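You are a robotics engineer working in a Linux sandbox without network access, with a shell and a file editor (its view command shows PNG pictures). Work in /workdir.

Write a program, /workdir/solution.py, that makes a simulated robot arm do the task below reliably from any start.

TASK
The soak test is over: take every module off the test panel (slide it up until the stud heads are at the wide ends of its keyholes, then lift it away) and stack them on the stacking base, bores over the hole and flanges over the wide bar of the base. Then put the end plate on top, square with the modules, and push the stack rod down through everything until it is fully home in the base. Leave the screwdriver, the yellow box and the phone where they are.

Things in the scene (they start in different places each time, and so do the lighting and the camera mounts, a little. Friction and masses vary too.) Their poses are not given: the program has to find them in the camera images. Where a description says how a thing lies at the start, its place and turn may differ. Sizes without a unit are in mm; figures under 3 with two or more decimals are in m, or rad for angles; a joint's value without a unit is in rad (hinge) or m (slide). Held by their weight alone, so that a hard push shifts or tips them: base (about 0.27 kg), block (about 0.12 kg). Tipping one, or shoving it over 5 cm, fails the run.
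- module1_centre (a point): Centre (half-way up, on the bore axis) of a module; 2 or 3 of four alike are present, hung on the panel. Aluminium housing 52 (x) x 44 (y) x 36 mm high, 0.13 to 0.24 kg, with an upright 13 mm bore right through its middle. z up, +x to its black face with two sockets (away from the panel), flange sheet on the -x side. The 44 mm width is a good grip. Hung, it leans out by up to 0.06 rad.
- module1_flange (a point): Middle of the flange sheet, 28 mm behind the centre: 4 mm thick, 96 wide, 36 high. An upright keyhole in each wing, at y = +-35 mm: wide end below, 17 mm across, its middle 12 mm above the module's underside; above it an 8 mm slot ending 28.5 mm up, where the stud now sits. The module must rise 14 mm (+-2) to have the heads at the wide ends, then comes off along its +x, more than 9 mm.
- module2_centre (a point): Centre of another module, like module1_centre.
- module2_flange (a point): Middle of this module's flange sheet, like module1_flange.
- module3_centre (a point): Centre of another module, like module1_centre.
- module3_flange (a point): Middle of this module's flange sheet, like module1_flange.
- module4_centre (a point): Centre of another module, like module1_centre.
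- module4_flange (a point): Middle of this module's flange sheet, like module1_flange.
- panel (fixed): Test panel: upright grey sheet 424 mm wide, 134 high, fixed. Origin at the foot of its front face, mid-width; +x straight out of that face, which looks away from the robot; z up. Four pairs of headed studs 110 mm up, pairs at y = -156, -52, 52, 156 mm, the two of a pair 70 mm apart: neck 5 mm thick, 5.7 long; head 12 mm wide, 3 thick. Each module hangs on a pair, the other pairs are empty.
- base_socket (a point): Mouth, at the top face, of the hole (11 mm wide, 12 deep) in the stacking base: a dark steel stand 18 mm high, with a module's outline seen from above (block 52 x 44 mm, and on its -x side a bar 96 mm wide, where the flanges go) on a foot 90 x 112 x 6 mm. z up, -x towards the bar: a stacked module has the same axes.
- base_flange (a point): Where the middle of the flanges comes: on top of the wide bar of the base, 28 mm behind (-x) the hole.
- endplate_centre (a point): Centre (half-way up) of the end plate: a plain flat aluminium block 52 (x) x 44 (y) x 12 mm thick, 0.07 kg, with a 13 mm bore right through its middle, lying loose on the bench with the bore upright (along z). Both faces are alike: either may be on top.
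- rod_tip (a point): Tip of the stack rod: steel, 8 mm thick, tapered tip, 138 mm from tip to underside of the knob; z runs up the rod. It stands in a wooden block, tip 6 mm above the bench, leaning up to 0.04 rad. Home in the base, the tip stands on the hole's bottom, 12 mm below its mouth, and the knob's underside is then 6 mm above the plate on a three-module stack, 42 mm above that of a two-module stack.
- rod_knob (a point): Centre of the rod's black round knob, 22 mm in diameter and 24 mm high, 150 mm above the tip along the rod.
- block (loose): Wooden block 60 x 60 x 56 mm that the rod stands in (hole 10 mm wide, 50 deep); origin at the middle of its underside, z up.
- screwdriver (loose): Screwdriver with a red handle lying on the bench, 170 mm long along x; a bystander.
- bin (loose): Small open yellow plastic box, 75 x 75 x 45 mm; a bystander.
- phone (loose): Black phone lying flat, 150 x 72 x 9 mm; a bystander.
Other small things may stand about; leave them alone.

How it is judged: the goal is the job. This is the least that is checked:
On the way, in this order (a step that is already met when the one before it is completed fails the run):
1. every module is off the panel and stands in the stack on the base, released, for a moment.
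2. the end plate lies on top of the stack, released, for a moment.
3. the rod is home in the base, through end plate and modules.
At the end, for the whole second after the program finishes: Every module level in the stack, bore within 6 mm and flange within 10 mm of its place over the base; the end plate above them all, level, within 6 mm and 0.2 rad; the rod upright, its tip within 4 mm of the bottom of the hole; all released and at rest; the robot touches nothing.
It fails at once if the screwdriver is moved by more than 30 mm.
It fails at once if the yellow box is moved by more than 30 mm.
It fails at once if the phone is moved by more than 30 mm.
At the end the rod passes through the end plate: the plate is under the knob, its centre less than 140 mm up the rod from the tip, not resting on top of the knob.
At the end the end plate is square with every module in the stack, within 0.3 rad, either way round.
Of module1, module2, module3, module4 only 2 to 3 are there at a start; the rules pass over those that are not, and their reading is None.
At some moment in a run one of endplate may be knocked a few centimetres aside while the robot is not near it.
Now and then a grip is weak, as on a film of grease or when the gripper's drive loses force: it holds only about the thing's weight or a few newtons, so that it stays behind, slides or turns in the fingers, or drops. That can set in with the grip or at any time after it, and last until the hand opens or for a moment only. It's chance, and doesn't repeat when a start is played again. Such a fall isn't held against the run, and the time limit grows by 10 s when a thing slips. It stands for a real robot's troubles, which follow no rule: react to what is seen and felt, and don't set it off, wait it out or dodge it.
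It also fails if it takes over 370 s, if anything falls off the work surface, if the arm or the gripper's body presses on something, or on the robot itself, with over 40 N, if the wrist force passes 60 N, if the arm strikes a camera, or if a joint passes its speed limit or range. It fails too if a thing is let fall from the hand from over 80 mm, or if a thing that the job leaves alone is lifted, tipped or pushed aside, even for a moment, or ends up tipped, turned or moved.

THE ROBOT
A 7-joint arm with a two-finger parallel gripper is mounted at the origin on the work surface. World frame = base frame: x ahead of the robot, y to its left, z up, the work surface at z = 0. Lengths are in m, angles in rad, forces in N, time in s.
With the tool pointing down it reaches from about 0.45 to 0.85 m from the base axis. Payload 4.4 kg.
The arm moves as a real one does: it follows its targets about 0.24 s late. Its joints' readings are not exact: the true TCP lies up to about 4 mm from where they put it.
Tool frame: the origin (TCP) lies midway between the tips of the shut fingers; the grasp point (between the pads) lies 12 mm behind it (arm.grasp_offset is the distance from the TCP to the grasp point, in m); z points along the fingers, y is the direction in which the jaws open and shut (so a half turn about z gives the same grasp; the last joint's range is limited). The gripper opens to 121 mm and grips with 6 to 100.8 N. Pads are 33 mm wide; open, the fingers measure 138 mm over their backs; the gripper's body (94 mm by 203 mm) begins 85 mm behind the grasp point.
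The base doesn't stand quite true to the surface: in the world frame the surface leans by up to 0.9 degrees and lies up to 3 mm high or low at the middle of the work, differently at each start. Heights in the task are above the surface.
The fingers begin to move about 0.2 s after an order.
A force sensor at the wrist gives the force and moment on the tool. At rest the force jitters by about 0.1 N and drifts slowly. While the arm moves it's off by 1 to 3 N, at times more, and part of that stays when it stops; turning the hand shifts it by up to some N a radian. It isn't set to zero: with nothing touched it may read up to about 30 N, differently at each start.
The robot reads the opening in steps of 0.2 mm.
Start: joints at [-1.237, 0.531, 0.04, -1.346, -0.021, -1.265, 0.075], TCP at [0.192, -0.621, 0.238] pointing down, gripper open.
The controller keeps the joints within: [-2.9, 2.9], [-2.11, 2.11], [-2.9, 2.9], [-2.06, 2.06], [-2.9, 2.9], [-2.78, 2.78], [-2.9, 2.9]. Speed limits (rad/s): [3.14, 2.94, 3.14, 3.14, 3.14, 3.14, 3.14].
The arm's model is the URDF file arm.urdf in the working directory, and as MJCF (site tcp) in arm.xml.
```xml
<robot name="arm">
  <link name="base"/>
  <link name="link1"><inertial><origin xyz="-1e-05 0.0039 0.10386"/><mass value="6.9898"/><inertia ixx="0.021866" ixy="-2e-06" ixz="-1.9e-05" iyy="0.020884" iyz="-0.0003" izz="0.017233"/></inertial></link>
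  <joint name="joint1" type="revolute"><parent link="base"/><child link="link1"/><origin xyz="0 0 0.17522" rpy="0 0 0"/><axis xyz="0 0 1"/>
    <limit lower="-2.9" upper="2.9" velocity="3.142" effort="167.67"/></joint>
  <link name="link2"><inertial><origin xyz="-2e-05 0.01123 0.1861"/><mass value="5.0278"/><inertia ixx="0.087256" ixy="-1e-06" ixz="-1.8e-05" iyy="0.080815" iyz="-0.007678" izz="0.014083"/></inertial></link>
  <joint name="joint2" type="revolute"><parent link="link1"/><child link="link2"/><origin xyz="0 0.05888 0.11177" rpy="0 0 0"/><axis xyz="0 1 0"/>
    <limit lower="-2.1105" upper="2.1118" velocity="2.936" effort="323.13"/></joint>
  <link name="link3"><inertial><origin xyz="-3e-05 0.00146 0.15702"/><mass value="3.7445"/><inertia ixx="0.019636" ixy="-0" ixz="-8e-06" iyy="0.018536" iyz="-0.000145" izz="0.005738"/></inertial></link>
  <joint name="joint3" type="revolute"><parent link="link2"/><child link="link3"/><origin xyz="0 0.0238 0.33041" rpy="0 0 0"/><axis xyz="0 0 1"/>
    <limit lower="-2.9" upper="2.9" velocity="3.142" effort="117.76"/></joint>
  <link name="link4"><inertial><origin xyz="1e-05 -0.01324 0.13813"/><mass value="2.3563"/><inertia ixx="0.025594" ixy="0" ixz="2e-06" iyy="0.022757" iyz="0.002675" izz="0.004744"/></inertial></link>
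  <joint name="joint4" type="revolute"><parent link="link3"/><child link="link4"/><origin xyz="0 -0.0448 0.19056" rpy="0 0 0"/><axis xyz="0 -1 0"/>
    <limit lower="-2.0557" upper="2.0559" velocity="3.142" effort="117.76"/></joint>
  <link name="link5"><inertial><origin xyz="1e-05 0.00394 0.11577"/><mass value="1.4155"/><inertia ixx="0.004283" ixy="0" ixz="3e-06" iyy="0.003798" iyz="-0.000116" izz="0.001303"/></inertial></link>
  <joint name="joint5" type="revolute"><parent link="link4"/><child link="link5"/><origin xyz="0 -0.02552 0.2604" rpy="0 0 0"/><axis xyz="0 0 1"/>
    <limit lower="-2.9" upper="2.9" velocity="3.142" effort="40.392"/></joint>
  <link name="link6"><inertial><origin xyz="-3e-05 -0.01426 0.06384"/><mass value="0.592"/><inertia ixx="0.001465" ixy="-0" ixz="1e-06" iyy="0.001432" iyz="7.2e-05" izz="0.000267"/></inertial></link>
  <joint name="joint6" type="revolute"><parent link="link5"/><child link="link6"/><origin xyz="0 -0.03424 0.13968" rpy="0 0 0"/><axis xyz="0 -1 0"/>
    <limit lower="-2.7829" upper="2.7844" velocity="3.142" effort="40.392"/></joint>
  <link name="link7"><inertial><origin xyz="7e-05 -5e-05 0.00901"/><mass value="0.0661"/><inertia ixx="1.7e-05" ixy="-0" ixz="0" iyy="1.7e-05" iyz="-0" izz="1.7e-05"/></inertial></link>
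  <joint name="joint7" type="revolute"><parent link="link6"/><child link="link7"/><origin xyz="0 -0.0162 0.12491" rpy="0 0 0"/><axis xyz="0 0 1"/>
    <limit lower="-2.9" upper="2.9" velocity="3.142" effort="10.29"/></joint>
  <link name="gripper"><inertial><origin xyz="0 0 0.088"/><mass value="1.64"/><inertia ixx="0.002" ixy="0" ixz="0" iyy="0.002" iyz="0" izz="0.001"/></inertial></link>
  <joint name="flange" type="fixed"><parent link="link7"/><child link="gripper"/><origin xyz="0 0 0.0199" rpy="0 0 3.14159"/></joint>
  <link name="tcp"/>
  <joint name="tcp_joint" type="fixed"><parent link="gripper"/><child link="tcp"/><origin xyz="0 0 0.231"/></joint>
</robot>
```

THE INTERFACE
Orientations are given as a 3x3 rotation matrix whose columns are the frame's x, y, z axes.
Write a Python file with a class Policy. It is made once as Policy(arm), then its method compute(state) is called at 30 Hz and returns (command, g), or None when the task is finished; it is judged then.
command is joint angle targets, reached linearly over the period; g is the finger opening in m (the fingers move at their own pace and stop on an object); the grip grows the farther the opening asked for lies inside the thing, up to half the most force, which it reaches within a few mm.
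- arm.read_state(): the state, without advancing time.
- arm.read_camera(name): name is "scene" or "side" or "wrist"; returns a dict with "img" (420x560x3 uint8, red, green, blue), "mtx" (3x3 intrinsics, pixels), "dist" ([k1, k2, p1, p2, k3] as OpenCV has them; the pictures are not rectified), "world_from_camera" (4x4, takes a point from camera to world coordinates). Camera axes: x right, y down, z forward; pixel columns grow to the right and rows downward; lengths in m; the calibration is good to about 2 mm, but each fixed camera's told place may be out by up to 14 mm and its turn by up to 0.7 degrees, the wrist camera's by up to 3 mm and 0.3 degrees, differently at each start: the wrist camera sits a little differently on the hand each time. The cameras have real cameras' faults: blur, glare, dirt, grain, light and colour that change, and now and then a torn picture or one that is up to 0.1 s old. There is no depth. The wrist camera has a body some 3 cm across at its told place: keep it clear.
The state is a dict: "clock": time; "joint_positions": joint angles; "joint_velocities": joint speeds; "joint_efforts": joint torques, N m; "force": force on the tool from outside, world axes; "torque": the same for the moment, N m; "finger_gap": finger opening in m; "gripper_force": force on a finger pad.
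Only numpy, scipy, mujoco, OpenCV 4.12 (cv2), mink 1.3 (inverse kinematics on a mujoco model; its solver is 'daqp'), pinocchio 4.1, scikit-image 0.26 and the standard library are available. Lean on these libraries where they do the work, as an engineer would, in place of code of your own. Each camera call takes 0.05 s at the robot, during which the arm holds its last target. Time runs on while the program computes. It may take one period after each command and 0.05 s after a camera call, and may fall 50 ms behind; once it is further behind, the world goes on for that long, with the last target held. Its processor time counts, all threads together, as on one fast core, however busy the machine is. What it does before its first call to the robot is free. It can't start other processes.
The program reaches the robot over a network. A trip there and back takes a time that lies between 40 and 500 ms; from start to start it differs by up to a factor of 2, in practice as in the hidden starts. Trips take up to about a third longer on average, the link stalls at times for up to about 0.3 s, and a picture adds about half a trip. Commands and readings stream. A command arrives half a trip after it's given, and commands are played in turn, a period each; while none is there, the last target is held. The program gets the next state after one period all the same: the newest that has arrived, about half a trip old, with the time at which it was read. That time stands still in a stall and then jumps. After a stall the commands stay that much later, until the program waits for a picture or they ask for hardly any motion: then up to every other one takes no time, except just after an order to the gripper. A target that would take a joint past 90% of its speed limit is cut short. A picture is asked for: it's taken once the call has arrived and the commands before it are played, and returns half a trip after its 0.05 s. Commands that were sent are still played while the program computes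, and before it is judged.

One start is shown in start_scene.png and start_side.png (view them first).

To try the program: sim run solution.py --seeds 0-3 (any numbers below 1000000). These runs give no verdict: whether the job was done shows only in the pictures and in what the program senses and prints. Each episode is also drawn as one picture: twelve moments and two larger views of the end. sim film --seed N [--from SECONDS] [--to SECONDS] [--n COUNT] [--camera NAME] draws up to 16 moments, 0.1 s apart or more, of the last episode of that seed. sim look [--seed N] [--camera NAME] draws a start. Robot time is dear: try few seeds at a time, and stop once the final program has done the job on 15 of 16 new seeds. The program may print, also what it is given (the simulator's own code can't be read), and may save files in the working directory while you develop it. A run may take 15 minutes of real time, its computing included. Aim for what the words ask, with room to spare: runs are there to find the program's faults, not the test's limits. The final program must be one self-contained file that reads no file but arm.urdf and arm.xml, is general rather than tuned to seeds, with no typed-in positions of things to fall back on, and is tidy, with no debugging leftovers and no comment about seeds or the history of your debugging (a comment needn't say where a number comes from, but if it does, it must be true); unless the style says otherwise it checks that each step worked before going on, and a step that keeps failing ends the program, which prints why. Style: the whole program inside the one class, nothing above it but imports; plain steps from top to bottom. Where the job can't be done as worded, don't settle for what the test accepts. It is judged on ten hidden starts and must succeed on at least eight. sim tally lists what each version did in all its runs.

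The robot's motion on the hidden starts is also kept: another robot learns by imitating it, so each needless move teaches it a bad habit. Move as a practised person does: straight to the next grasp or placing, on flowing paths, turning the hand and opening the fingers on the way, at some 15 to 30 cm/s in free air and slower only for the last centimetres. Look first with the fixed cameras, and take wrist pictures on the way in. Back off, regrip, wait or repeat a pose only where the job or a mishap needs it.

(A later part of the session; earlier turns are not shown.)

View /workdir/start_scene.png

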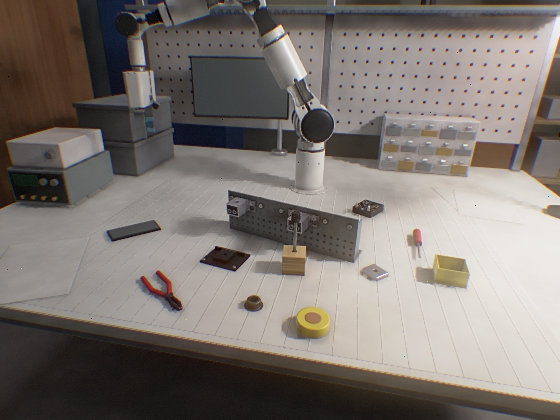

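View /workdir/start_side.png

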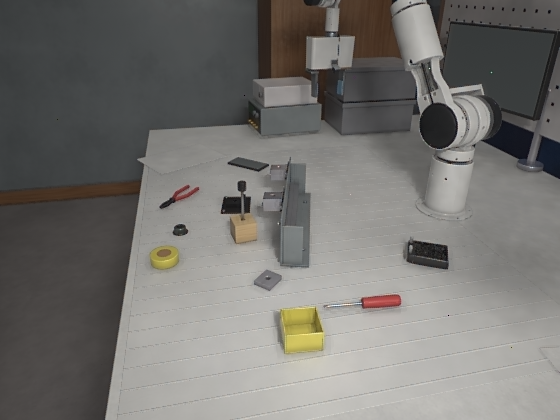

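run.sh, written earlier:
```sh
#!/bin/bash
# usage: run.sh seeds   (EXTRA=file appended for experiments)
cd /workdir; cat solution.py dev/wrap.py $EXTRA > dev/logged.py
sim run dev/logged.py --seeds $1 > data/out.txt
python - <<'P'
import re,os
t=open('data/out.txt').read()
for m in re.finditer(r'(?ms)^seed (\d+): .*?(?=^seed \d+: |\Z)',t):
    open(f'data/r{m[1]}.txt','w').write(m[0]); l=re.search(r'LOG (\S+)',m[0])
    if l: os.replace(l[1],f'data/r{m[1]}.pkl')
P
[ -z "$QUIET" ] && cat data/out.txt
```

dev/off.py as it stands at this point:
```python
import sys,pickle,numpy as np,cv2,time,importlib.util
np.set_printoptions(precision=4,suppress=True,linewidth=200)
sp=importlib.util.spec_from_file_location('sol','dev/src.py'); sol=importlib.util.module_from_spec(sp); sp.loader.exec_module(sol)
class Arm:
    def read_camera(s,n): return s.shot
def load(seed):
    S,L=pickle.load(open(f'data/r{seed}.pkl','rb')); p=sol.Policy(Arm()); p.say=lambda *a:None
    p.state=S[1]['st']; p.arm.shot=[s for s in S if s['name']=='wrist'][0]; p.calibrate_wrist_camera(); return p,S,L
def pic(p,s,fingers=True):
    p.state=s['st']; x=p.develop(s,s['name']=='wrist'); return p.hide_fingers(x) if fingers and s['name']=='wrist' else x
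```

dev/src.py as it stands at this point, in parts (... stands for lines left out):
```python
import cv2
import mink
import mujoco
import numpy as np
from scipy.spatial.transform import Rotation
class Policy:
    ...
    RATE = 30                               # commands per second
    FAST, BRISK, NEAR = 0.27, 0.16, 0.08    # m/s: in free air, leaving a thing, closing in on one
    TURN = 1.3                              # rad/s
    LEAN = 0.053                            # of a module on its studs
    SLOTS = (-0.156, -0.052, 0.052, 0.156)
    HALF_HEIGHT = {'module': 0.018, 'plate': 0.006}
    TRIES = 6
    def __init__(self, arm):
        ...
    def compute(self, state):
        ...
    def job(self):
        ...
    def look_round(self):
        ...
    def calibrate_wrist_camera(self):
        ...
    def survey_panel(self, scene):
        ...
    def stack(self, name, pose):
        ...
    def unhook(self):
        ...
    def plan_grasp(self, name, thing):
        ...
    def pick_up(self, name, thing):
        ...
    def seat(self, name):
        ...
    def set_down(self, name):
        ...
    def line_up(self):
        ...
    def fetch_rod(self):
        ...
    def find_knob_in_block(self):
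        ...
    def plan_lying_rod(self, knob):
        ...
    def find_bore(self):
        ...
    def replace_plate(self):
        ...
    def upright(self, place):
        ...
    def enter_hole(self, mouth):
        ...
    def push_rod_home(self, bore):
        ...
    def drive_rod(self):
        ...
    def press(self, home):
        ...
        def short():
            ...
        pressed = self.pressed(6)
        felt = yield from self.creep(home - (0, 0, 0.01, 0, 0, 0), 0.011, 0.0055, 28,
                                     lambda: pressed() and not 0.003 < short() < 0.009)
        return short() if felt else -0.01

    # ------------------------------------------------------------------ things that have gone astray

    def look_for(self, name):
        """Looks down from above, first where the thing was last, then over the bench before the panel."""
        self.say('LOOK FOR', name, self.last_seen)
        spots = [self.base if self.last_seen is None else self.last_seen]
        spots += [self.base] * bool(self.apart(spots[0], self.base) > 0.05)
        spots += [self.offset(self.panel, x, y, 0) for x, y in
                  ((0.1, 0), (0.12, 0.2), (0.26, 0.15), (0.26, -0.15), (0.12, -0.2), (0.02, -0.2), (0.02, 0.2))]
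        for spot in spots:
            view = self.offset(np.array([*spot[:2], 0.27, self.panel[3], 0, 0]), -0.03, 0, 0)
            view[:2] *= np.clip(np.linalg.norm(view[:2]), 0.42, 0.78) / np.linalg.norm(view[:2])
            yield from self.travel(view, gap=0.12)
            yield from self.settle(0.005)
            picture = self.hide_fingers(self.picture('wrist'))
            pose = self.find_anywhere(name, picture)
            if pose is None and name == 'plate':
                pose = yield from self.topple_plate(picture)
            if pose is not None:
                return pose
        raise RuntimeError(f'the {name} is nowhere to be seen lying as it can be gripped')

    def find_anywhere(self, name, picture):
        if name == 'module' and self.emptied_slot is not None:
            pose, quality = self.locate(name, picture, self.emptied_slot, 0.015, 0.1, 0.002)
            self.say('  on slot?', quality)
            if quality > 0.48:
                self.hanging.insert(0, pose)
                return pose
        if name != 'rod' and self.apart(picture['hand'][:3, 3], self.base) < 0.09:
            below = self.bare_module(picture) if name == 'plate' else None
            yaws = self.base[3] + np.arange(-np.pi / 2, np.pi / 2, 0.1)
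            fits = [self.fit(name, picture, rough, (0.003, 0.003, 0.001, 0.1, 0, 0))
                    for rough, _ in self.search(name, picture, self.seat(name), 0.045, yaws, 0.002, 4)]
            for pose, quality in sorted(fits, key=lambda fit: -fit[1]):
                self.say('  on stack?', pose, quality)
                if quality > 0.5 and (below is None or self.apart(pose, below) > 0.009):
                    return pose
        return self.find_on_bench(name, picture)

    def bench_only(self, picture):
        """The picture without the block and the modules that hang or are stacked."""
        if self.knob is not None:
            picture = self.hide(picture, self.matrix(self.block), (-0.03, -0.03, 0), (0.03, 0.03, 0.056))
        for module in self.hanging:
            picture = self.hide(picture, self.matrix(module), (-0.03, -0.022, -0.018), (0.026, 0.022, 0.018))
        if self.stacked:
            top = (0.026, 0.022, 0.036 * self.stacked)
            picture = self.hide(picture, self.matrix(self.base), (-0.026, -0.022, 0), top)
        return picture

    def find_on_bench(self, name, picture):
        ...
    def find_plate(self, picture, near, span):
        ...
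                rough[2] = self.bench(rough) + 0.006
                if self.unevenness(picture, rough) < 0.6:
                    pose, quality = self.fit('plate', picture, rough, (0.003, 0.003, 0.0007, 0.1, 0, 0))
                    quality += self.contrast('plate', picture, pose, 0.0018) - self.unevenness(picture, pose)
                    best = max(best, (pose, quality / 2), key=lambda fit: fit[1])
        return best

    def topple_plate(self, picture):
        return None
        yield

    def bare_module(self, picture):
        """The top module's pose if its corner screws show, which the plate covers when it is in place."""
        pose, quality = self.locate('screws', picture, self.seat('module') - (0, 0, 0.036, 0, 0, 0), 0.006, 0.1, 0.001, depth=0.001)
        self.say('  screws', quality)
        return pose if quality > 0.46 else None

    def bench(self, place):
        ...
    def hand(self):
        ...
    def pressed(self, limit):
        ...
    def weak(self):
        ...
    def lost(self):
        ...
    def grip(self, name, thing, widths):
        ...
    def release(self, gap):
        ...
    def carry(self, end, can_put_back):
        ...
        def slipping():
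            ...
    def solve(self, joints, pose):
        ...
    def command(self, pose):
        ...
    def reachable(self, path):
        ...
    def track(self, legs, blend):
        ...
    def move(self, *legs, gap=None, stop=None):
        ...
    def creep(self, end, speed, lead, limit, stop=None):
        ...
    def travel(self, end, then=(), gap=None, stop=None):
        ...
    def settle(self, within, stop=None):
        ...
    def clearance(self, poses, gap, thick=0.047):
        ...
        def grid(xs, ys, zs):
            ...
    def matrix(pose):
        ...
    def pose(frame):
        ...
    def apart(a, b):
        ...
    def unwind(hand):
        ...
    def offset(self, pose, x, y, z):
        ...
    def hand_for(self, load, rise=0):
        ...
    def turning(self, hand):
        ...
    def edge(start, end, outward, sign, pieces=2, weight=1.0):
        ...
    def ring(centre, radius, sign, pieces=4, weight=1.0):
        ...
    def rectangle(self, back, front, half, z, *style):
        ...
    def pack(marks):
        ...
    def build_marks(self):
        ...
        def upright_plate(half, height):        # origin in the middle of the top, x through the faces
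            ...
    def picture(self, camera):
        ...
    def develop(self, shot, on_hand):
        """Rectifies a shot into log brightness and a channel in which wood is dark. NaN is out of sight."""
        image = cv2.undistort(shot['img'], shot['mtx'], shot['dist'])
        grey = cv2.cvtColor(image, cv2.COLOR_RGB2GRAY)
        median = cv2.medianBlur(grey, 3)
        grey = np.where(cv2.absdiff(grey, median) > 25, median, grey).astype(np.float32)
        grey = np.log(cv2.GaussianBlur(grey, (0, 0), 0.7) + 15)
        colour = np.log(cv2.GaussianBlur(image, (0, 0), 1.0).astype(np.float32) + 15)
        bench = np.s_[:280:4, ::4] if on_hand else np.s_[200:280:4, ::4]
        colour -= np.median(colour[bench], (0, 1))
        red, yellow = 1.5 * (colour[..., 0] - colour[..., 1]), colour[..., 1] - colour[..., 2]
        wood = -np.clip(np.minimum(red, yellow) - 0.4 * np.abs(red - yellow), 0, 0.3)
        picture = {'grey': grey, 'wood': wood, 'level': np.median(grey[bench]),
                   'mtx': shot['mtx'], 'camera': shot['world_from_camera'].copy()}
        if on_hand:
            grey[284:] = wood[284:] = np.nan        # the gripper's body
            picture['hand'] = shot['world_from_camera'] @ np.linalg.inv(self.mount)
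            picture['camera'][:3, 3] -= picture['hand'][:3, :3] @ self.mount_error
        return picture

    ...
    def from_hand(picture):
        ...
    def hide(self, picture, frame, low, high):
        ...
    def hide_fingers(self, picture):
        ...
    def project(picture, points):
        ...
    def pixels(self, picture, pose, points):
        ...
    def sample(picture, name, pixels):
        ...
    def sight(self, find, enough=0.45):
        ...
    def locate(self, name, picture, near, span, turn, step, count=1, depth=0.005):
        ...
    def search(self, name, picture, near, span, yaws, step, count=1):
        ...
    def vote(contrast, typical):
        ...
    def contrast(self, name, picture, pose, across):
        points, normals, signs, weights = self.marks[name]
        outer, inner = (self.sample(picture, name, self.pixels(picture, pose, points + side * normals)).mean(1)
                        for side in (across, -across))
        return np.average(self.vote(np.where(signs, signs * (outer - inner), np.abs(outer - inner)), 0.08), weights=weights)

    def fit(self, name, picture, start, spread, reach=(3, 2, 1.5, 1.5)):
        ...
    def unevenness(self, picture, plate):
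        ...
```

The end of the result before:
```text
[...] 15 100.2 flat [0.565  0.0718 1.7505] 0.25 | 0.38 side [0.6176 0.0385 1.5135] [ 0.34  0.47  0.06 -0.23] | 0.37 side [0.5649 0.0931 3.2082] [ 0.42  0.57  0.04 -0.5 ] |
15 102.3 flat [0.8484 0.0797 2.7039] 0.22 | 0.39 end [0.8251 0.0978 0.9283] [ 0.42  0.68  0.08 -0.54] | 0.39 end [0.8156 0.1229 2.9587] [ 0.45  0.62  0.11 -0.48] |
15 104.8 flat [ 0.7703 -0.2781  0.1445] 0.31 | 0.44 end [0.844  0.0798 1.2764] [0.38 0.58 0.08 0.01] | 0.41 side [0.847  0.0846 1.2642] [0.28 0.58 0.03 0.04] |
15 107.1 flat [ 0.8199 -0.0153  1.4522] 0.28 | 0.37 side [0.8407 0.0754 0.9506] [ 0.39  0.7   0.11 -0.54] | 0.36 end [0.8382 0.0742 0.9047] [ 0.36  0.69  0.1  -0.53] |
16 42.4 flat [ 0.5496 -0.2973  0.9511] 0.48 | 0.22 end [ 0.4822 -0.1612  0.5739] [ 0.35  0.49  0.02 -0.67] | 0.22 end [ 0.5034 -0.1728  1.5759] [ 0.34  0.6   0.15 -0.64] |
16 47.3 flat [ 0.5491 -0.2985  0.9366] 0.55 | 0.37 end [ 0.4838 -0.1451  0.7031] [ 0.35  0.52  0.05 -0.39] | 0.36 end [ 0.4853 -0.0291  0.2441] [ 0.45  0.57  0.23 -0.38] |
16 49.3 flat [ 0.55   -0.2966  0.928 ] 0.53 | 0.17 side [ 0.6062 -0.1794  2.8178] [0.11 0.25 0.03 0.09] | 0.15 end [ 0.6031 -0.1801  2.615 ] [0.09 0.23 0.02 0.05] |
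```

```bash
cd /workdir && python - <<'E'
s=open('dev/src.py').read()
def rep(a,b):
    global s
    assert s.count(a)==1,(s.count(a),a); s=s.replace(a,b)
rep('''        """The picture without the block and the modules that hang or are stacked."""
        if self.knob is not None:
            picture = self.hide(picture, self.matrix(self.block), (-0.03, -0.03, 0), (0.03, 0.03, 0.056))
''','''        """The picture without coloured things and without the modules that hang or are stacked."""
        picture = picture | {'grey': np.where(picture['coloured'], np.nan, picture['grey'])}
''')
rep("""'wood': wood, 'level': np.median(grey[bench]),
""","""'wood': wood, 'coloured': np.hypot(red, yellow) > 0.35,
                   'level': np.median(grey[bench]),
""")
rep("""        return np.average(self.vote(np.where(signs, signs * (outer - inner), np.abs(outer - inner)), 0.08), weights=weights)
""","""        votes = self.vote(np.where(signs, signs * (outer - inner), np.abs(outer - inner)), 0.08)
        return votes @ weights / max(weights @ np.isfinite(outer - inner), 0.75 * weights.sum())
""")
open('dev/src.py','w').write(s)
E
sed -i 's/R=\[\]$/R=[]; x=p.hide(x,p.matrix(p.panel),(-.045,-.212,0),(.01,.212,.134))/; s/p.knob=1;/p.knob=1; p.panel=[f for f in fits if f[0]=="panel"][0][1]+(-.012,-.01,0,0,0,0);/' dev/t9.py; python dev/t9.py 2>&1 | grep -v Warn
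```

```text
10 39.2 flat [ 0.5232 -0.157   2.694 ] 0.54 | 0.40 end [0.5586 0.0565 3.0384] [0.39 0.45 0.04 0.11] | 0.35 side [0.5264 0.0194 2.6973] [0.3  0.4  0.01 0.16] |
10 66.7 flat [0.6308 0.2526 0.1572] 0.38 | 0.50 end [0.6383 0.2149 1.7036] [ 0.54  0.69  0.06 -0.48] | 0.46 side [0.6424 0.2496 0.133 ] [ 0.44  0.6   0.1  -0.33] |
10 68.8 flat [0.6292 0.2259 0.0407] 0.29 | 0.43 side [0.5832 0.1597 3.0365] [0.46 0.45 0.04 0.1 ] | 0.40 side [0.598  0.1847 3.0302] [ 0.5   0.53  0.23 -0.3 ] |
10 71.0 flat [0.631  0.2526 0.1746] 0.37 | 0.43 end [0.5805 0.2664 0.1444] [0.4  0.49 0.03 0.02] | 0.41 side [0.632  0.2176 1.7337] [ 0.41  0.7   0.08 -0.5 ] |
10 73.1 flat [0.6288 0.2518 0.1455] 0.57 | 0.50 end [0.6362 0.2472 1.7329] [ 0.54  0.69  0.22 -0.28] | 0.50 side [0.6358 0.2231 1.7576] [ 0.43  0.68  0.12 -0.09] |
10 76.1 flat [0.635  0.2533 0.1569] 0.42 | 0.38 side [0.6359 0.2257 1.6252] [ 0.41  0.66  0.1  -0.5 ] | 0.38 side [0.6109 0.283  1.6945] [ 0.35  0.53  0.12 -0.17] |
11 24.1 flat [0.6089 0.1685 1.648 ] 0.48 | 0.31 end [0.6061 0.0695 1.4174] [ 0.32  0.52  0.11 -0.4 ] | 0.25 end [0.6116 0.0684 0.8487] [ 0.32  0.49  0.07 -0.53] |
11 24.1 flat [0.6088 0.1686 1.6592] 0.52 | 0.27 side [0.608  0.0677 0.8524] [ 0.33  0.5   0.07 -0.51] | 0.25 end [0.6116 0.0687 0.8465] [ 0.31  0.48  0.08 -0.52] |
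11 47.3 flat [ 0.6626 -0.058   1.6109] 0.29 | 0.34 side [0.8487 0.0531 2.0537] [ 0.32  0.55  0.07 -0.42] | 0.31 end [ 0.7999 -0.0205  2.3347] [ 0.4   0.57  0.29 -0.36] |
11 55.3 flat [0.5908 0.0496 1.889 ] 0.35 | 0.47 side [0.6129 0.0396 0.3829] [ 0.47  0.62  0.03 -0.42] | 0.37 side [0.847  0.0572 1.8938] [ 0.36  0.56  0.05 -0.43] |
13 40.1 flat [ 0.5805 -0.333   1.6471] 0.64 | 0.00 end [ 0.4652  0.0031 -0.    ] [ 0.  0. nan nan] | 0.00 end [ 0.4652  0.0251 -0.    ] [ 0.  0. nan nan] |
13 65.0 flat [0.6982 0.0471 0.8997] 0.67 | 0.50 side [0.6885 0.0691 2.4709] [ 0.42  0.58  0.01 -0.17] | 0.36 end [0.6999 0.0459 0.1414] [ 0.42  0.56  0.18 -0.38] |
13 67.0 flat [0.6942 0.0474 0.8921] 0.62 | 0.37 side [0.6985 0.0511 2.2196] [ 0.42  0.55  0.24 -0.26] | 0.36 end [0.8186 0.0844 0.5149] [ 0.46  0.61  0.19 -0.46] |
15 29.2 flat [ 0.5981 -0.1729  2.9083] 0.56 | 0.45 side [ 0.655  -0.1071  3.0454] [ 0.46  0.48  0.04 -0.2 ] | 0.40 side [ 0.7167 -0.0533  1.5385] [ 0.47  0.65  0.23 -0.4 ] |
15 49.1 flat [ 0.8268 -0.0235  2.4875] 0.35 | 0.34 end [0.813  0.0952 0.3144] [ 0.42  0.6   0.16 -0.48] | 0.24 side [0.8216 0.0887 0.629 ] [ 0.32  0.54  0.12 -0.56] |
15 56.8 flat [ 0.6808 -0.1293  1.6414] 0.29 | 0.48 end [0.575  0.0876 3.1645] [ 0.39  0.6   0.02 -0.  ] | 0.43 side [0.572  0.0909 0.067 ] [ 0.36  0.53  0.04 -0.  ] |
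15 58.7 flat [ 0.6512 -0.1255  0.9133] 0.27 | 0.53 end [0.5725 0.0887 0.0852] [0.44 0.62 0.01 0.  ] | 0.46 side [0.5727 0.0832 0.0566] [ 0.41  0.62  0.1  -0.04] |
15 61.0 flat [0.5648 0.071  1.133 ] 0.27 | 0.42 side [0.6177 0.0395 1.4096] [ 0.4   0.52  0.08 -0.25] | 0.39 end [0.6206 0.0402 1.4965] [ 0.42  0.53  0.16 -0.25] |
15 63.0 flat [ 0.8271 -0.0192  2.9137] 0.19 | 0.33 side [0.8163 0.1175 3.0348] [ 0.39  0.57  0.13 -0.48] | 0.33 end [0.8151 0.1077 0.4174] [ 0.35  0.6   0.14 -0.46] |
15 65.5 flat [ 0.6698 -0.111   1.5945] 0.33 | 0.39 side [0.5933 0.1069 0.7724] [ 0.32  0.49  0.03 -0.03] | 0.34 end [0.8177 0.0717 0.459 ] [ 0.28  0.57  0.11 -0.35] |
15 75.0 flat [ 0.8229 -0.0199  0.0061] 0.27 | 0.49 end [0.5746 0.0873 3.1624] [0.39 0.63 0.03 0.02] | 0.46 side [0.5727 0.0811 0.0849] [ 0.45  0.63  0.17 -0.04] |
15 77.5 flat [ 0.8183 -0.0196  1.9243] 0.31 | 0.35 end [0.8594 0.0643 1.9828] [ 0.44  0.58  0.14 -0.49] | 0.33 end [0.8321 0.0723 0.5331] [ 0.33  0.59  0.16 -0.41] |
15 82.8 flat [ 0.815  -0.019   2.0852] 0.30 | 0.34 end [ 0.8286 -0.0107  0.6128] [ 0.4   0.54  0.23 -0.33] | 0.33 end [ 0.8331 -0.0152  0.8594] [ 0.3   0.59  0.21 -0.32] |
15 85.0 flat [ 0.8216 -0.0176  0.8907] 0.31 | 0.36 end [0.831  0.0744 0.585 ] [ 0.37  0.63  0.15 -0.44] | 0.33 end [ 0.8313 -0.0076  1.539 ] [ 0.4   0.57  0.26 -0.35] |
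15 95.9 flat [ 0.8244 -0.0202 -0.1336] 0.24 | 0.35 side [0.5898 0.0847 3.2056] [ 0.31  0.53  0.06 -0.38] | 0.34 end [0.8309 0.0759 1.2986] [ 0.36  0.57  0.14 -0.41] |
15 98.0 flat [ 0.6772 -0.1338  1.3759] 0.30 | 0.54 end [0.5725 0.0888 0.0776] [0.47 0.63 0.01 0.  ] | 0.45 side [0.5727 0.083  0.0649] [ 0.4   0.6   0.1  -0.04] |
15 100.2 flat [0.565  0.0718 1.7505] 0.25 | 0.40 end [0.6205 0.0407 1.5062] [ 0.41  0.54  0.14 -0.25] | 0.40 side [0.6176 0.0385 1.5135] [ 0.34  0.52  0.06 -0.23] |
15 102.3 flat [0.6943 0.0529 2.2876] 0.27 | 0.34 side [0.8164 0.117  3.0212] [ 0.42  0.58  0.13 -0.49] | 0.33 end [0.8176 0.1022 0.649 ] [ 0.37  0.56  0.14 -0.45] |
15 104.8 flat [ 0.6698 -0.1111  1.5981] 0.33 | 0.43 side [0.5942 0.1056 0.7421] [ 0.38  0.51  0.02 -0.02] | 0.34 end [0.8173 0.0715 0.4901] [ 0.29  0.54  0.12 -0.33] |
15 107.1 flat [0.7041 0.1314 2.127 ] 0.32 | 0.33 end [0.8323 0.0723 0.6725] [ 0.35  0.62  0.15 -0.46] | 0.31 end [0.8444 0.0639 1.4579] [ 0.4   0.57  0.19 -0.45] |
16 42.4 flat [ 0.5496 -0.2973  0.9511] 0.48 | 0.23 side [ 0.5184 -0.1807  2.1181] [ 0.16  0.37  0.07 -0.04] | 0.23 end [ 0.4837 -0.1615  0.7248] [ 0.35  0.52  0.04 -0.67] |
16 47.3 flat [ 0.5491 -0.2985  0.9366] 0.55 | 0.37 side [0.5447 0.0045 0.2307] [ 0.38  0.5   0.14 -0.03] | 0.37 end [ 0.4838 -0.1451  0.7031] [ 0.35  0.52  0.05 -0.39] |
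16 49.3 flat [ 0.55   -0.2966  0.928 ] 0.53 | 0.17 side [ 0.6062 -0.1794  2.8178] [0.11 0.25 0.03 0.09] | 0.16 end [ 0.5807 -0.1803  2.7586] [ 0.11  0.23  0.02 -0.03] |
```

```bash
cd /workdir && python - <<'E'
s=open('dev/src.py').read()
def rep(a,b):
    global s
    assert s.count(a)==1,(s.count(a),a); s=s.replace(a,b)
def between(a,b,new):
    global s
    i=s.index(a); j=s.index(b,i) if b else len(s); s=s[:i]+new+s[j:]
between("    def look_for(","    def find_anywhere(",'''    def look_for(self, name):
        """Looks down from above, first round where the thing was last, then over the bench before the panel."""
        self.say('LOOK FOR', name, self.last_seen)
        last = np.array([*(self.base if self.last_seen is None else self.last_seen)[:3], self.panel[3], 0, 0])
        spots = [self.offset(last, x, y, 0) for x, y in ((0, 0), (-0.08, 0), (0, 0.13), (0.08, 0), (0, -0.13))]
        spots += [self.base] + [self.offset(self.panel, x, y, 0) for x, y in
                                ((0.26, -0.2), (0.08, -0.22), (0.08, 0.22), (0.26, 0.2))]
        standing = []
        for spot in spots:
            view = self.offset(np.array([*spot[:2], 0.27, self.panel[3], 0, 0]), -0.03, 0, 0)
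            view[:2] *= np.clip(np.linalg.norm(view[:2]), 0.42, 0.78) / np.linalg.norm(view[:2])
            yield from self.travel(view, gap=0.12)
            yield from self.settle(0.005)
            picture = self.hide_fingers(self.picture('wrist'))
            pose = self.find_anywhere(name, picture)
            if pose is not None:
                return pose
            top = self.find_standing_plate(picture) if name == 'plate' else None
            if top is not None:
                if any(self.apart(top, earlier) < 0.012 for earlier in standing):
                    return (yield from self.topple(top))
                standing.append(top)
        raise RuntimeError(f'the {name} is nowhere to be seen lying as it can be gripped')

    def topple(self, top):
        """Tips over the plate that stands on edge, to the side with more room. Gives where it should now lie."""
        options = []
        for side in (1, -1):
            lying = self.offset(top, -side * 0.035, 0, self.bench(top) + 0.006 - top[2])
            for quarter in range(-5, 6):
                touch = 0.015 if quarter % 2 else 0.0225
                push = np.array([self.offset(top, side * (touch + x), 0, -0.014) for x in (0.012, -0.022)])
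                push[:, 3] += quarter * np.pi / 2
                room = 5 * min(self.clearance(push, 0).min(), 0.012) + min(self.clearance([lying], 0.05)[0], 0.02)
                options.append((self.turning(push[0]) - 100 * room, push, lying))
        _, (start, end), lying = min(options, key=lambda option: option[0])
        self.say('TOPPLE', top, start, end)
        yield from self.travel(self.offset(start, 0, 0, 0.04), [(start, 0.06), (end, 0.04)], 0.002, self.pressed(10))
        self.way_out = [(self.offset(self.goal, 0, 0, 0.04), self.BRISK)]
        return lying

''')
between("    def topple_plate","    def bare_module",'''    def find_standing_plate(self, picture):
        """The middle of the top of a plate that seems to stand on edge, or None."""
        picture = self.hide(self.bench_only(picture), self.matrix(self.base), (-0.05, -0.056, -0.018), (0.04, 0.056, -0.012))
        picture = self.hide(picture, self.matrix(self.panel), (-0.045, -0.212, 0), (0.01, 0.212, 0.134))
        middle, rated = picture['hand'][:2, 3], []
        face = np.array([(x, y, 0) for x in (-0.003, 0, 0.003) for y in np.linspace(-0.018, 0.018, 7)])
        for name, height in (('plate on end', 0.052), ('plate on side', 0.044)):
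            near = (*middle, self.bench(middle) + height)
            for rough, _ in self.search(name, picture, near, 0.18, np.arange(0, np.pi, 0.1), 0.002, 8):
                pose, quality = self.fit(name, picture, rough, (0.003, 0.003, 0.001, 0.1, 0, 0))
                top = self.sample(picture, name, self.pixels(picture, pose, face))
                quality += self.contrast(name, picture, pose, 0.0018) - top.std() - max(picture['level'] - top.mean() - 0.3, 0)
                rated.append((pose, np.nan_to_num(quality / 2)))
        pose, quality = max(rated, key=lambda fit: fit[1])
        self.say('  standing?', pose, quality)
        return pose if quality > 0.44 else None

''')
open('dev/src.py','w').write(s)
E
dev/run.sh 15,18-20 | cut -c1-170 | grep -v -E "  sight|held|base \[|fingers|scene \["
```

```text
seed 15: ran (79.09 s, 0.33 s of it while the program computed)
  peaks (forces smoothed over 0.04 s; joint_speed as a share of its limit): {'wrist_N': 26.77, 'joint_speed': 0.43}
  printed:
    4.2 slots [0.5943 0.253  0.2589 0.638 ]
    4.2   on bench? [ 0.6004 -0.1718  0.0037  2.9201  0.     -0.    ] 0.6082
    6.5 module [0.4585 0.1577 0.1003 0.1761 0.053  0.    ] [ 0.0034  0.0009  0.0025 -0.0017 -0.      0.    ]
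    8.6 grip 0.0439 50.3449
    14.4 touch True -0.0014
    14.9 placed [-0.0001 -0.0003 -0.      0.0013 -0.      0.    ] 0.6976
    17.8 module [ 0.5066 -0.1513  0.0972  0.1765  0.053   0.    ] [-0.003   0.0002 -0.0003  0.0038 -0.      0.    ]
    19.7 grip 0.0439 50.3662
    23.4 SLID [ 0.0006  0.     -0.0041  0.0013 -0.     -0.    ] 0.5973
    26.5 touch True 0.0003
    27.1 placed [ 0.0012  0.0001 -0.0004  0.0014 -0.      0.    ] 0.6828
    27.1 grasp (np.float64(1.979891517493539), array([ 0.5887, -0.1691,  0.0043, -0.2215, -0.25  ,  0.    ]), 0.044, np.float64(0.007583295797849253), np.float64(0.013161
    30.2 loose [ 0.5981 -0.1729  0.0031  2.9054  0.      0.    ] [-0.0023 -0.0011  0.     -0.0147  0.      0.    ]
    30.2 grasp (np.float64(2.0511742464787237), array([ 0.5864, -0.1701,  0.0043, -0.2362, -0.25  ,  0.    ]), 0.044, np.float64(0.004690275716653914), np.float64(0.01491
    32.7 grip 0.0433 50.9738
    37.6 touch True 0.0004
    38.1 placed [ 0.0018  0.0002  0.0001  0.0116 -0.      0.    ] 0.5496
    40.7 block [ 0.01    0.0116 -0.0002 -0.0638 -0.      0.    ] knob [ 0.0043  0.0023  0.156  -0.0017 -0.     -0.    ] 0.7264
    43.1 grip 0.0211 50.3975
    45.4 bore [ 0.0026 -0.0003 -0.0007 -0.0444 -0.      0.    ] 0.5893
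    45.4   screws 0.6603
    45.4 RETURN ROD
    45.4   screws 0.6603
    45.4   on stack? [ 0.6651  0.0923  0.096  -0.1245 -0.     -0.    ] 0.5853
    45.4   on stack? [ 0.6653  0.0924  0.0966  0.9172 -0.     -0.    ] 0.5823
    45.4   on stack? [ 0.6655  0.0922  0.0966 -0.9444 -0.     -0.    ] 0.5782
    45.4   on stack? [ 0.6654  0.0922  0.0964  0.2695 -0.     -0.    ] 0.5773
    45.4   on bench? [ 0.8248 -0.0203  0.0064  0.0759 -0.      0.    ] 0.3056
    51.1 LOOK FOR plate [ 0.6625  0.0926  0.0187 -0.0816 -0.     -0.    ]
    53.1   screws 0.6935
    53.1   on stack? [ 0.6644  0.0927  0.096  -0.8066 -0.     -0.    ] 0.5422
    53.1   on stack? [ 0.6643  0.0926  0.0956 -0.0979 -0.     -0.    ] 0.5232
    53.1   on stack? [ 0.6644  0.0929  0.0969  1.0971 -0.     -0.    ] 0.4953
    53.1   on stack? [ 0.6717  0.0665  0.0966 -0.0841 -0.     -0.    ] 0.3984
    53.1   on bench? [ 0.5483  0.0887  0.0052  0.0156 -0.     -0.    ] 0.7017
    53.1 grasp (np.float64(0.15966204699701492), array([0.5483, 0.0887, 0.0028, 0.0156, 0.    , 0.    ]), 0.044, np.float64(0.0320803666631045), np.float64(0.042664419959
    55.5 loose [ 0.5488  0.092   0.0051  0.0176 -0.     -0.    ] [ 0.0005  0.0033 -0.0002  0.002   0.     -0.    ]
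    55.5 grasp (np.float64(0.001957783421489315), array([0.5488, 0.092 , 0.0026, 0.0176, 0.    , 0.    ]), 0.044, np.float64(0.03173026898711923), np.float64(0.0423721572
    58.0 grip 0.0436 50.4684
    62.2 touch True -0.001
    62.8 placed [ 0.0012 -0.0001 -0.0002 -0.0203 -0.     -0.    ] 0.6594
    65.3 block [ 0.0004  0.0006 -0.0001 -0.0109 -0.     -0.    ] knob [-0.0035  0.0023  0.156  -0.0005 -0.      0.    ] 0.5863
    67.5 grip 0.0211 50.3954
    69.8 bore [ 0.0004 -0.0009 -0.0002 -0.0005 -0.     -0.    ] 0.7757
    69.8   screws 0.2721
    75.5 bottom 0.0002
    77.2 END True [0.007  0.0017 0.138  0.003  0.     0.    ]
    LOG data/t584741577.pkl
seed 18: ran (57.1 s, 0.2 s of it while the program computed)
  peaks (forces smoothed over 0.04 s; joint_speed as a share of its limit): {'wrist_N': 16.78, 'joint_speed': 0.22}
  printed:
    4.2 slots [0.5614 0.2352 0.6181 0.6533]
    4.2   on bench? [ 0.6907  0.2338  0.008   0.2416  0.     -0.    ] 0.3038
    4.2 scene plate [ 0.687 -0.177  0.006  0.     0.     0.   ] 0.4648
    6.1 module [ 0.5123  0.0863  0.1031 -0.1612  0.053   0.    ] [ 0.0002  0.0009  0.0022 -0.0018 -0.      0.    ]
    7.6 grip 0.0439 50.3912
    12.5 touch True 0.0004
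    12.9 placed [ 0.0007 -0.0001  0.0001  0.0022 -0.     -0.    ] 0.6735
    15.3 module [ 0.4751 -0.119   0.1017 -0.1572  0.053   0.    ] [-0.0031  0.0027  0.0018  0.0104 -0.      0.    ]
    16.9 grip 0.0439 50.3992
    22.1 touch True -0.0007
    22.4 placed [ 0.0007 -0.     -0.0003 -0.0015 -0.     -0.    ] 0.6292
    24.9 module [ 0.5307  0.189   0.1031 -0.1609  0.053   0.    ] [ 0.0017 -0.      0.0026 -0.0018 -0.      0.    ]
    26.4 grip 0.0439 50.3858
    31.6 touch True -0.0002
    32.1 placed [ 0.0007 -0.0003  0.     -0.0017 -0.      0.    ] 0.6607
    32.1 grasp (np.float64(0.24502503050704894), array([ 0.687 , -0.177 ,  0.0081,  0.    ,  0.    ,  0.    ]), 0.044, np.float64(0.019612886788256872), np.float64(0.0188
    34.3 loose [ 0.7484 -0.1756  0.0118  0.0514  0.     -0.    ] [ 0.0614  0.0014  0.0012  0.0514  0.     -0.    ]
    34.3 grasp (np.float64(0.05139069211702621), array([ 0.7484, -0.1756,  0.0093,  0.0514,  0.    ,  0.    ]), 0.044, np.float64(0.031881827248100486), np.float64(0.0300
    36.7 grip 0.0436 50.5017
    38.7 SLID [ 0.0121 -0.     -0.0003  0.0323  0.     -0.    ] 0.3291
    41.3 touch True 0.0002
    41.7 placed [ 0.002  -0.0009  0.0004  0.0486  0.      0.    ] 0.4694
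    44.0 block [ 0.0138  0.0096 -0.0003  0.2191 -0.     -0.    ] knob [ 0.0024 -0.0019  0.156  -0.0008 -0.     -0.    ] 0.7047
    46.0 grip 0.0211 50.4863
    48.4 bore [ 0.0006 -0.0008 -0.0002 -0.0092 -0.     -0.    ] 0.6137
    48.4   screws 0.3393
    54.0 bottom -0.0012
    55.4 END True [ 0.0053  0.0013  0.138  -0.0002 -0.      0.    ]
    LOG data/t200261716.pkl
seed 19: ran (67.99 s, 1.43 s of it while the program computed)
  peaks (forces smoothed over 0.04 s; joint_speed as a share of its limit): {'wrist_N': 21.19, 'joint_speed': 0.27}
  printed:
    4.0 slots [0.6721 0.2781 0.2713 0.65  ]
    4.0   on bench? [0.6257 0.2628 0.0042 0.0241 0.     0.    ] 0.5775
    6.3 module [ 0.5655  0.1784  0.1026 -0.1906  0.053  -0.    ] [ 0.0008  0.0001  0.0011 -0.0006 -0.      0.    ]
    8.0 grip 0.0439 50.3572
    12.8 touch True -0.0001
    13.2 placed [ 0.0007  0.0001  0.0001 -0.001  -0.     -0.    ] 0.7324
    16.4 module [ 0.5007 -0.1276  0.0998 -0.1922  0.053  -0.    ] [-0.0036  0.0015 -0.      0.0052 -0.      0.    ]
    18.1 grip 0.0439 50.3527
    24.4 touch True 0.0002
    24.9 placed [ 0.0007  0.0003  0.0002  0.0008 -0.      0.    ] 0.6757
    24.9 grasp (np.float64(12.795351668888877), array([0.6257, 0.2628, 0.0071, 0.0241, 0.    , 0.    ]), 0.044, np.float64(-0.0033740130774007147), np.float64(-0.00337401
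    26.4 LOOK FOR plate [0.6257 0.2628 0.0096 0.0241 0.     0.    ]
    28.9   screws 0.756
    28.9   on stack? [ 0.6316  0.2587  0.1002  0.779  -0.     -0.    ] 0.5961
    28.9   on stack? [ 0.6316  0.2587  0.0996  0.0332 -0.     -0.    ] 0.5686
    28.9   on stack? [ 0.6315  0.2588  0.1004  1.3919 -0.      0.    ] 0.5192
    28.9   on stack? [ 0.6315  0.2587  0.0999 -1.0266 -0.      0.    ] 0.517
    28.9   on bench? [ 0.6457 -0.0098  0.0071  0.6973  0.     -0.    ] 0.3349
    28.9   standing? [0.6756 0.3547 0.0474 2.2903 0.     0.    ] 0.4102
    30.6   on bench? [ 0.4845  0.2479  0.0086  2.264  -0.     -0.    ] 0.2288
    30.6   standing? [ 0.6166  0.39    0.0472  0.2082 -0.      0.    ] 0.4781
    32.6   on bench? [ 0.6661  0.2512  0.0098  2.3111  0.     -0.    ] 0.2665
    32.6   standing? [0.6748 0.3593 0.049  1.9457 0.     0.    ] 0.2989
    34.5   screws 0.6951
    34.5   on stack? [ 0.6342  0.2572  0.1002 -1.3    -0.     -0.    ] 0.5283
    34.5   on stack? [ 0.6344  0.2572  0.1007  0.8836 -0.     -0.    ] 0.5204
    34.5   on stack? [ 0.633   0.2572  0.1002  0.0301 -0.     -0.    ] 0.4858
    34.5   on stack? [ 0.6357  0.2307  0.1002  0.1352 -0.      0.    ] 0.3587
    34.5   on bench? [ 0.6319 -0.0224  0.0069  0.2446  0.     -0.    ] 0.2045
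    34.5   standing? [ 0.6963  0.3641  0.0558  3.1082  0.     -0.    ] 0.3848
    36.5   on bench? [0.6459 0.0046 0.0071 1.7242 0.     0.    ] 0.3519
    36.5   standing? [ 0.6448  0.0002  0.0538  3.0841  0.     -0.    ] 0.361
    38.3   screws 0.7009
    38.3   on stack? [ 0.6315  0.2586  0.1     0.6812 -0.     -0.    ] 0.6189
    38.3   on stack? [ 0.6316  0.2584  0.0996  0.0339 -0.     -0.    ] 0.5777
    38.3   on stack? [ 0.6315  0.2585  0.1003  1.4055 -0.      0.    ] 0.5177
    38.3   on stack? [ 0.6318  0.2585  0.1001 -1.0619 -0.      0.    ] 0.5133
    38.3   on bench? [ 0.6449 -0.0091  0.0071  1.7542  0.      0.    ] 0.3247
    38.3   standing? [ 0.6499  0.3484  0.0556  1.3247 -0.      0.    ] 0.3633
    41.5   on bench? [ 0.7278 -0.1554  0.0059 -0.0313 -0.     -0.    ] 0.6532
    41.5 grasp (np.float64(0.16239820304513633), array([ 0.7278, -0.1554,  0.0036, -0.0313,  0.    ,  0.    ]), 0.044, np.float64(0.04723363985720097), np.float64(0.05668
    43.5 loose [ 0.7276 -0.1542  0.0061 -0.0341 -0.     -0.    ] [-0.0002  0.0012  0.     -0.0027 -0.     -0.    ]
    43.5 grasp (np.float64(0.0027407535068222147), array([ 0.7276, -0.1542,  0.0036, -0.0341,  0.    ,  0.    ]), 0.044, np.float64(0.04613870465498024), np.float64(0.055
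    45.9 grip 0.0437 50.4035
    51.4 touch True -0.0016
    51.8 placed [0.0018 0.0001 0.0003 0.0238 0.     0.    ] 0.5229
    54.3 block [ 0.0098  0.0005 -0.0001  0.2023 -0.     -0.    ] knob [-0.0036 -0.004   0.156   0.0021 -0.      0.    ] 0.6577
    56.6 grip 0.0211 50.3987
    59.1 bore [ 0.002  -0.0005  0.     -0.0116 -0.     -0.    ] 0.7139
    59.1   screws 0.33
    64.7 bottom -0.0013
    66.2 END True [ 0.0084  0.0046  0.138   0.0079  0.     -0.    ]
    LOG data/t3658189.pkl
seed 20: ran (61.78 s, 0.13 s of it while the program computed)
  peaks (forces smoothed over 0.04 s; joint_speed as a share of its limit): {'wrist_N': 24.1, 'joint_speed': 0.3}
  printed:
    3.8 slots [0.2759 0.6349 0.6559 0.65  ]
    3.8   on bench? [ 0.5777 -0.3134  0.0038  2.2947  0.      0.    ] 0.6767
    5.8 module [ 0.48    0.003   0.101  -0.1683  0.053   0.    ] [ 0.0012  0.0002  0.0017  0.002  -0.     -0.    ]
    7.4 grip 0.0439 50.4
    12.0 touch True 0.0002
    12.4 placed [ 0.0005  0.0001  0.0002 -0.0012 -0.     -0.    ] 0.7426
    14.5 module [ 0.4602 -0.0994  0.1018 -0.1698  0.053   0.    ] [-0.0008  0.001   0.0017  0.0022  0.     -0.    ]
    16.2 grip 0.0439 50.4323
    21.0 touch True -0.0
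    21.4 placed [ 0.0005 -0.0002 -0.0002 -0.0007 -0.     -0.    ] 0.7014
    23.4 module [ 0.4996  0.1054  0.1    -0.1695  0.053   0.    ] [ 0.0029 -0.0006  0.0023 -0.0039 -0.     -0.    ]
    25.1 grip 0.0439 50.3066
    29.8 touch True 0.0001
    30.2 placed [ 0.0003  0.     -0.     -0.0014  0.      0.    ] 0.7266
    30.2 grasp (np.float64(0.627009211056861), array([ 0.5777, -0.3134,  0.0073,  0.7239,  0.    ,  0.    ]), 0.052, np.float64(0.06871857212912102), np.float64(0.0756154
    33.0 loose [ 0.5707 -0.3111  0.0097  2.2888 -0.      0.    ] [-0.0069  0.0023 -0.0001 -0.0059 -0.      0.    ]
    33.0 grasp (np.float64(0.0059171131016646505), array([ 0.5707, -0.3111,  0.0072,  0.718 ,  0.    ,  0.    ]), 0.052, np.float64(0.06147326051971932), np.float64(0.068
    35.4 grip 0.0516 50.3971
    40.0 touch True -0.0014
    40.5 placed [ 0.0003  0.0003 -0.0006 -0.0014 -0.      0.    ] 0.4907
    42.6 block [ 0.0109 -0.0007 -0.0001  0.0901  0.      0.    ] knob [ 0.0018 -0.0007  0.156   0.0007 -0.     -0.    ] 0.5948
    44.6 grip 0.0211 50.4688
    47.1 bore [-0.     -0.001   0.0002  0.0008 -0.      0.    ] 0.632
    47.1   screws 0.21
    53.1 bottom -0.01
    56.2 END False [-0.0032 -0.0044  0.138   1.5739 -0.      0.    ]
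    59.4 PRESSED -0.0007
    LOG data/t210300897.pkl
seed 15 drawn, picture: /workdir/pics/film_27_15.png
seed 18 drawn, picture: /workdir/pics/film_27_18.png
seed 19 drawn, picture: /workdir/pics/film_27_19.png
seed 20 drawn, picture: /workdir/pics/film_27_20.png
4 run
```

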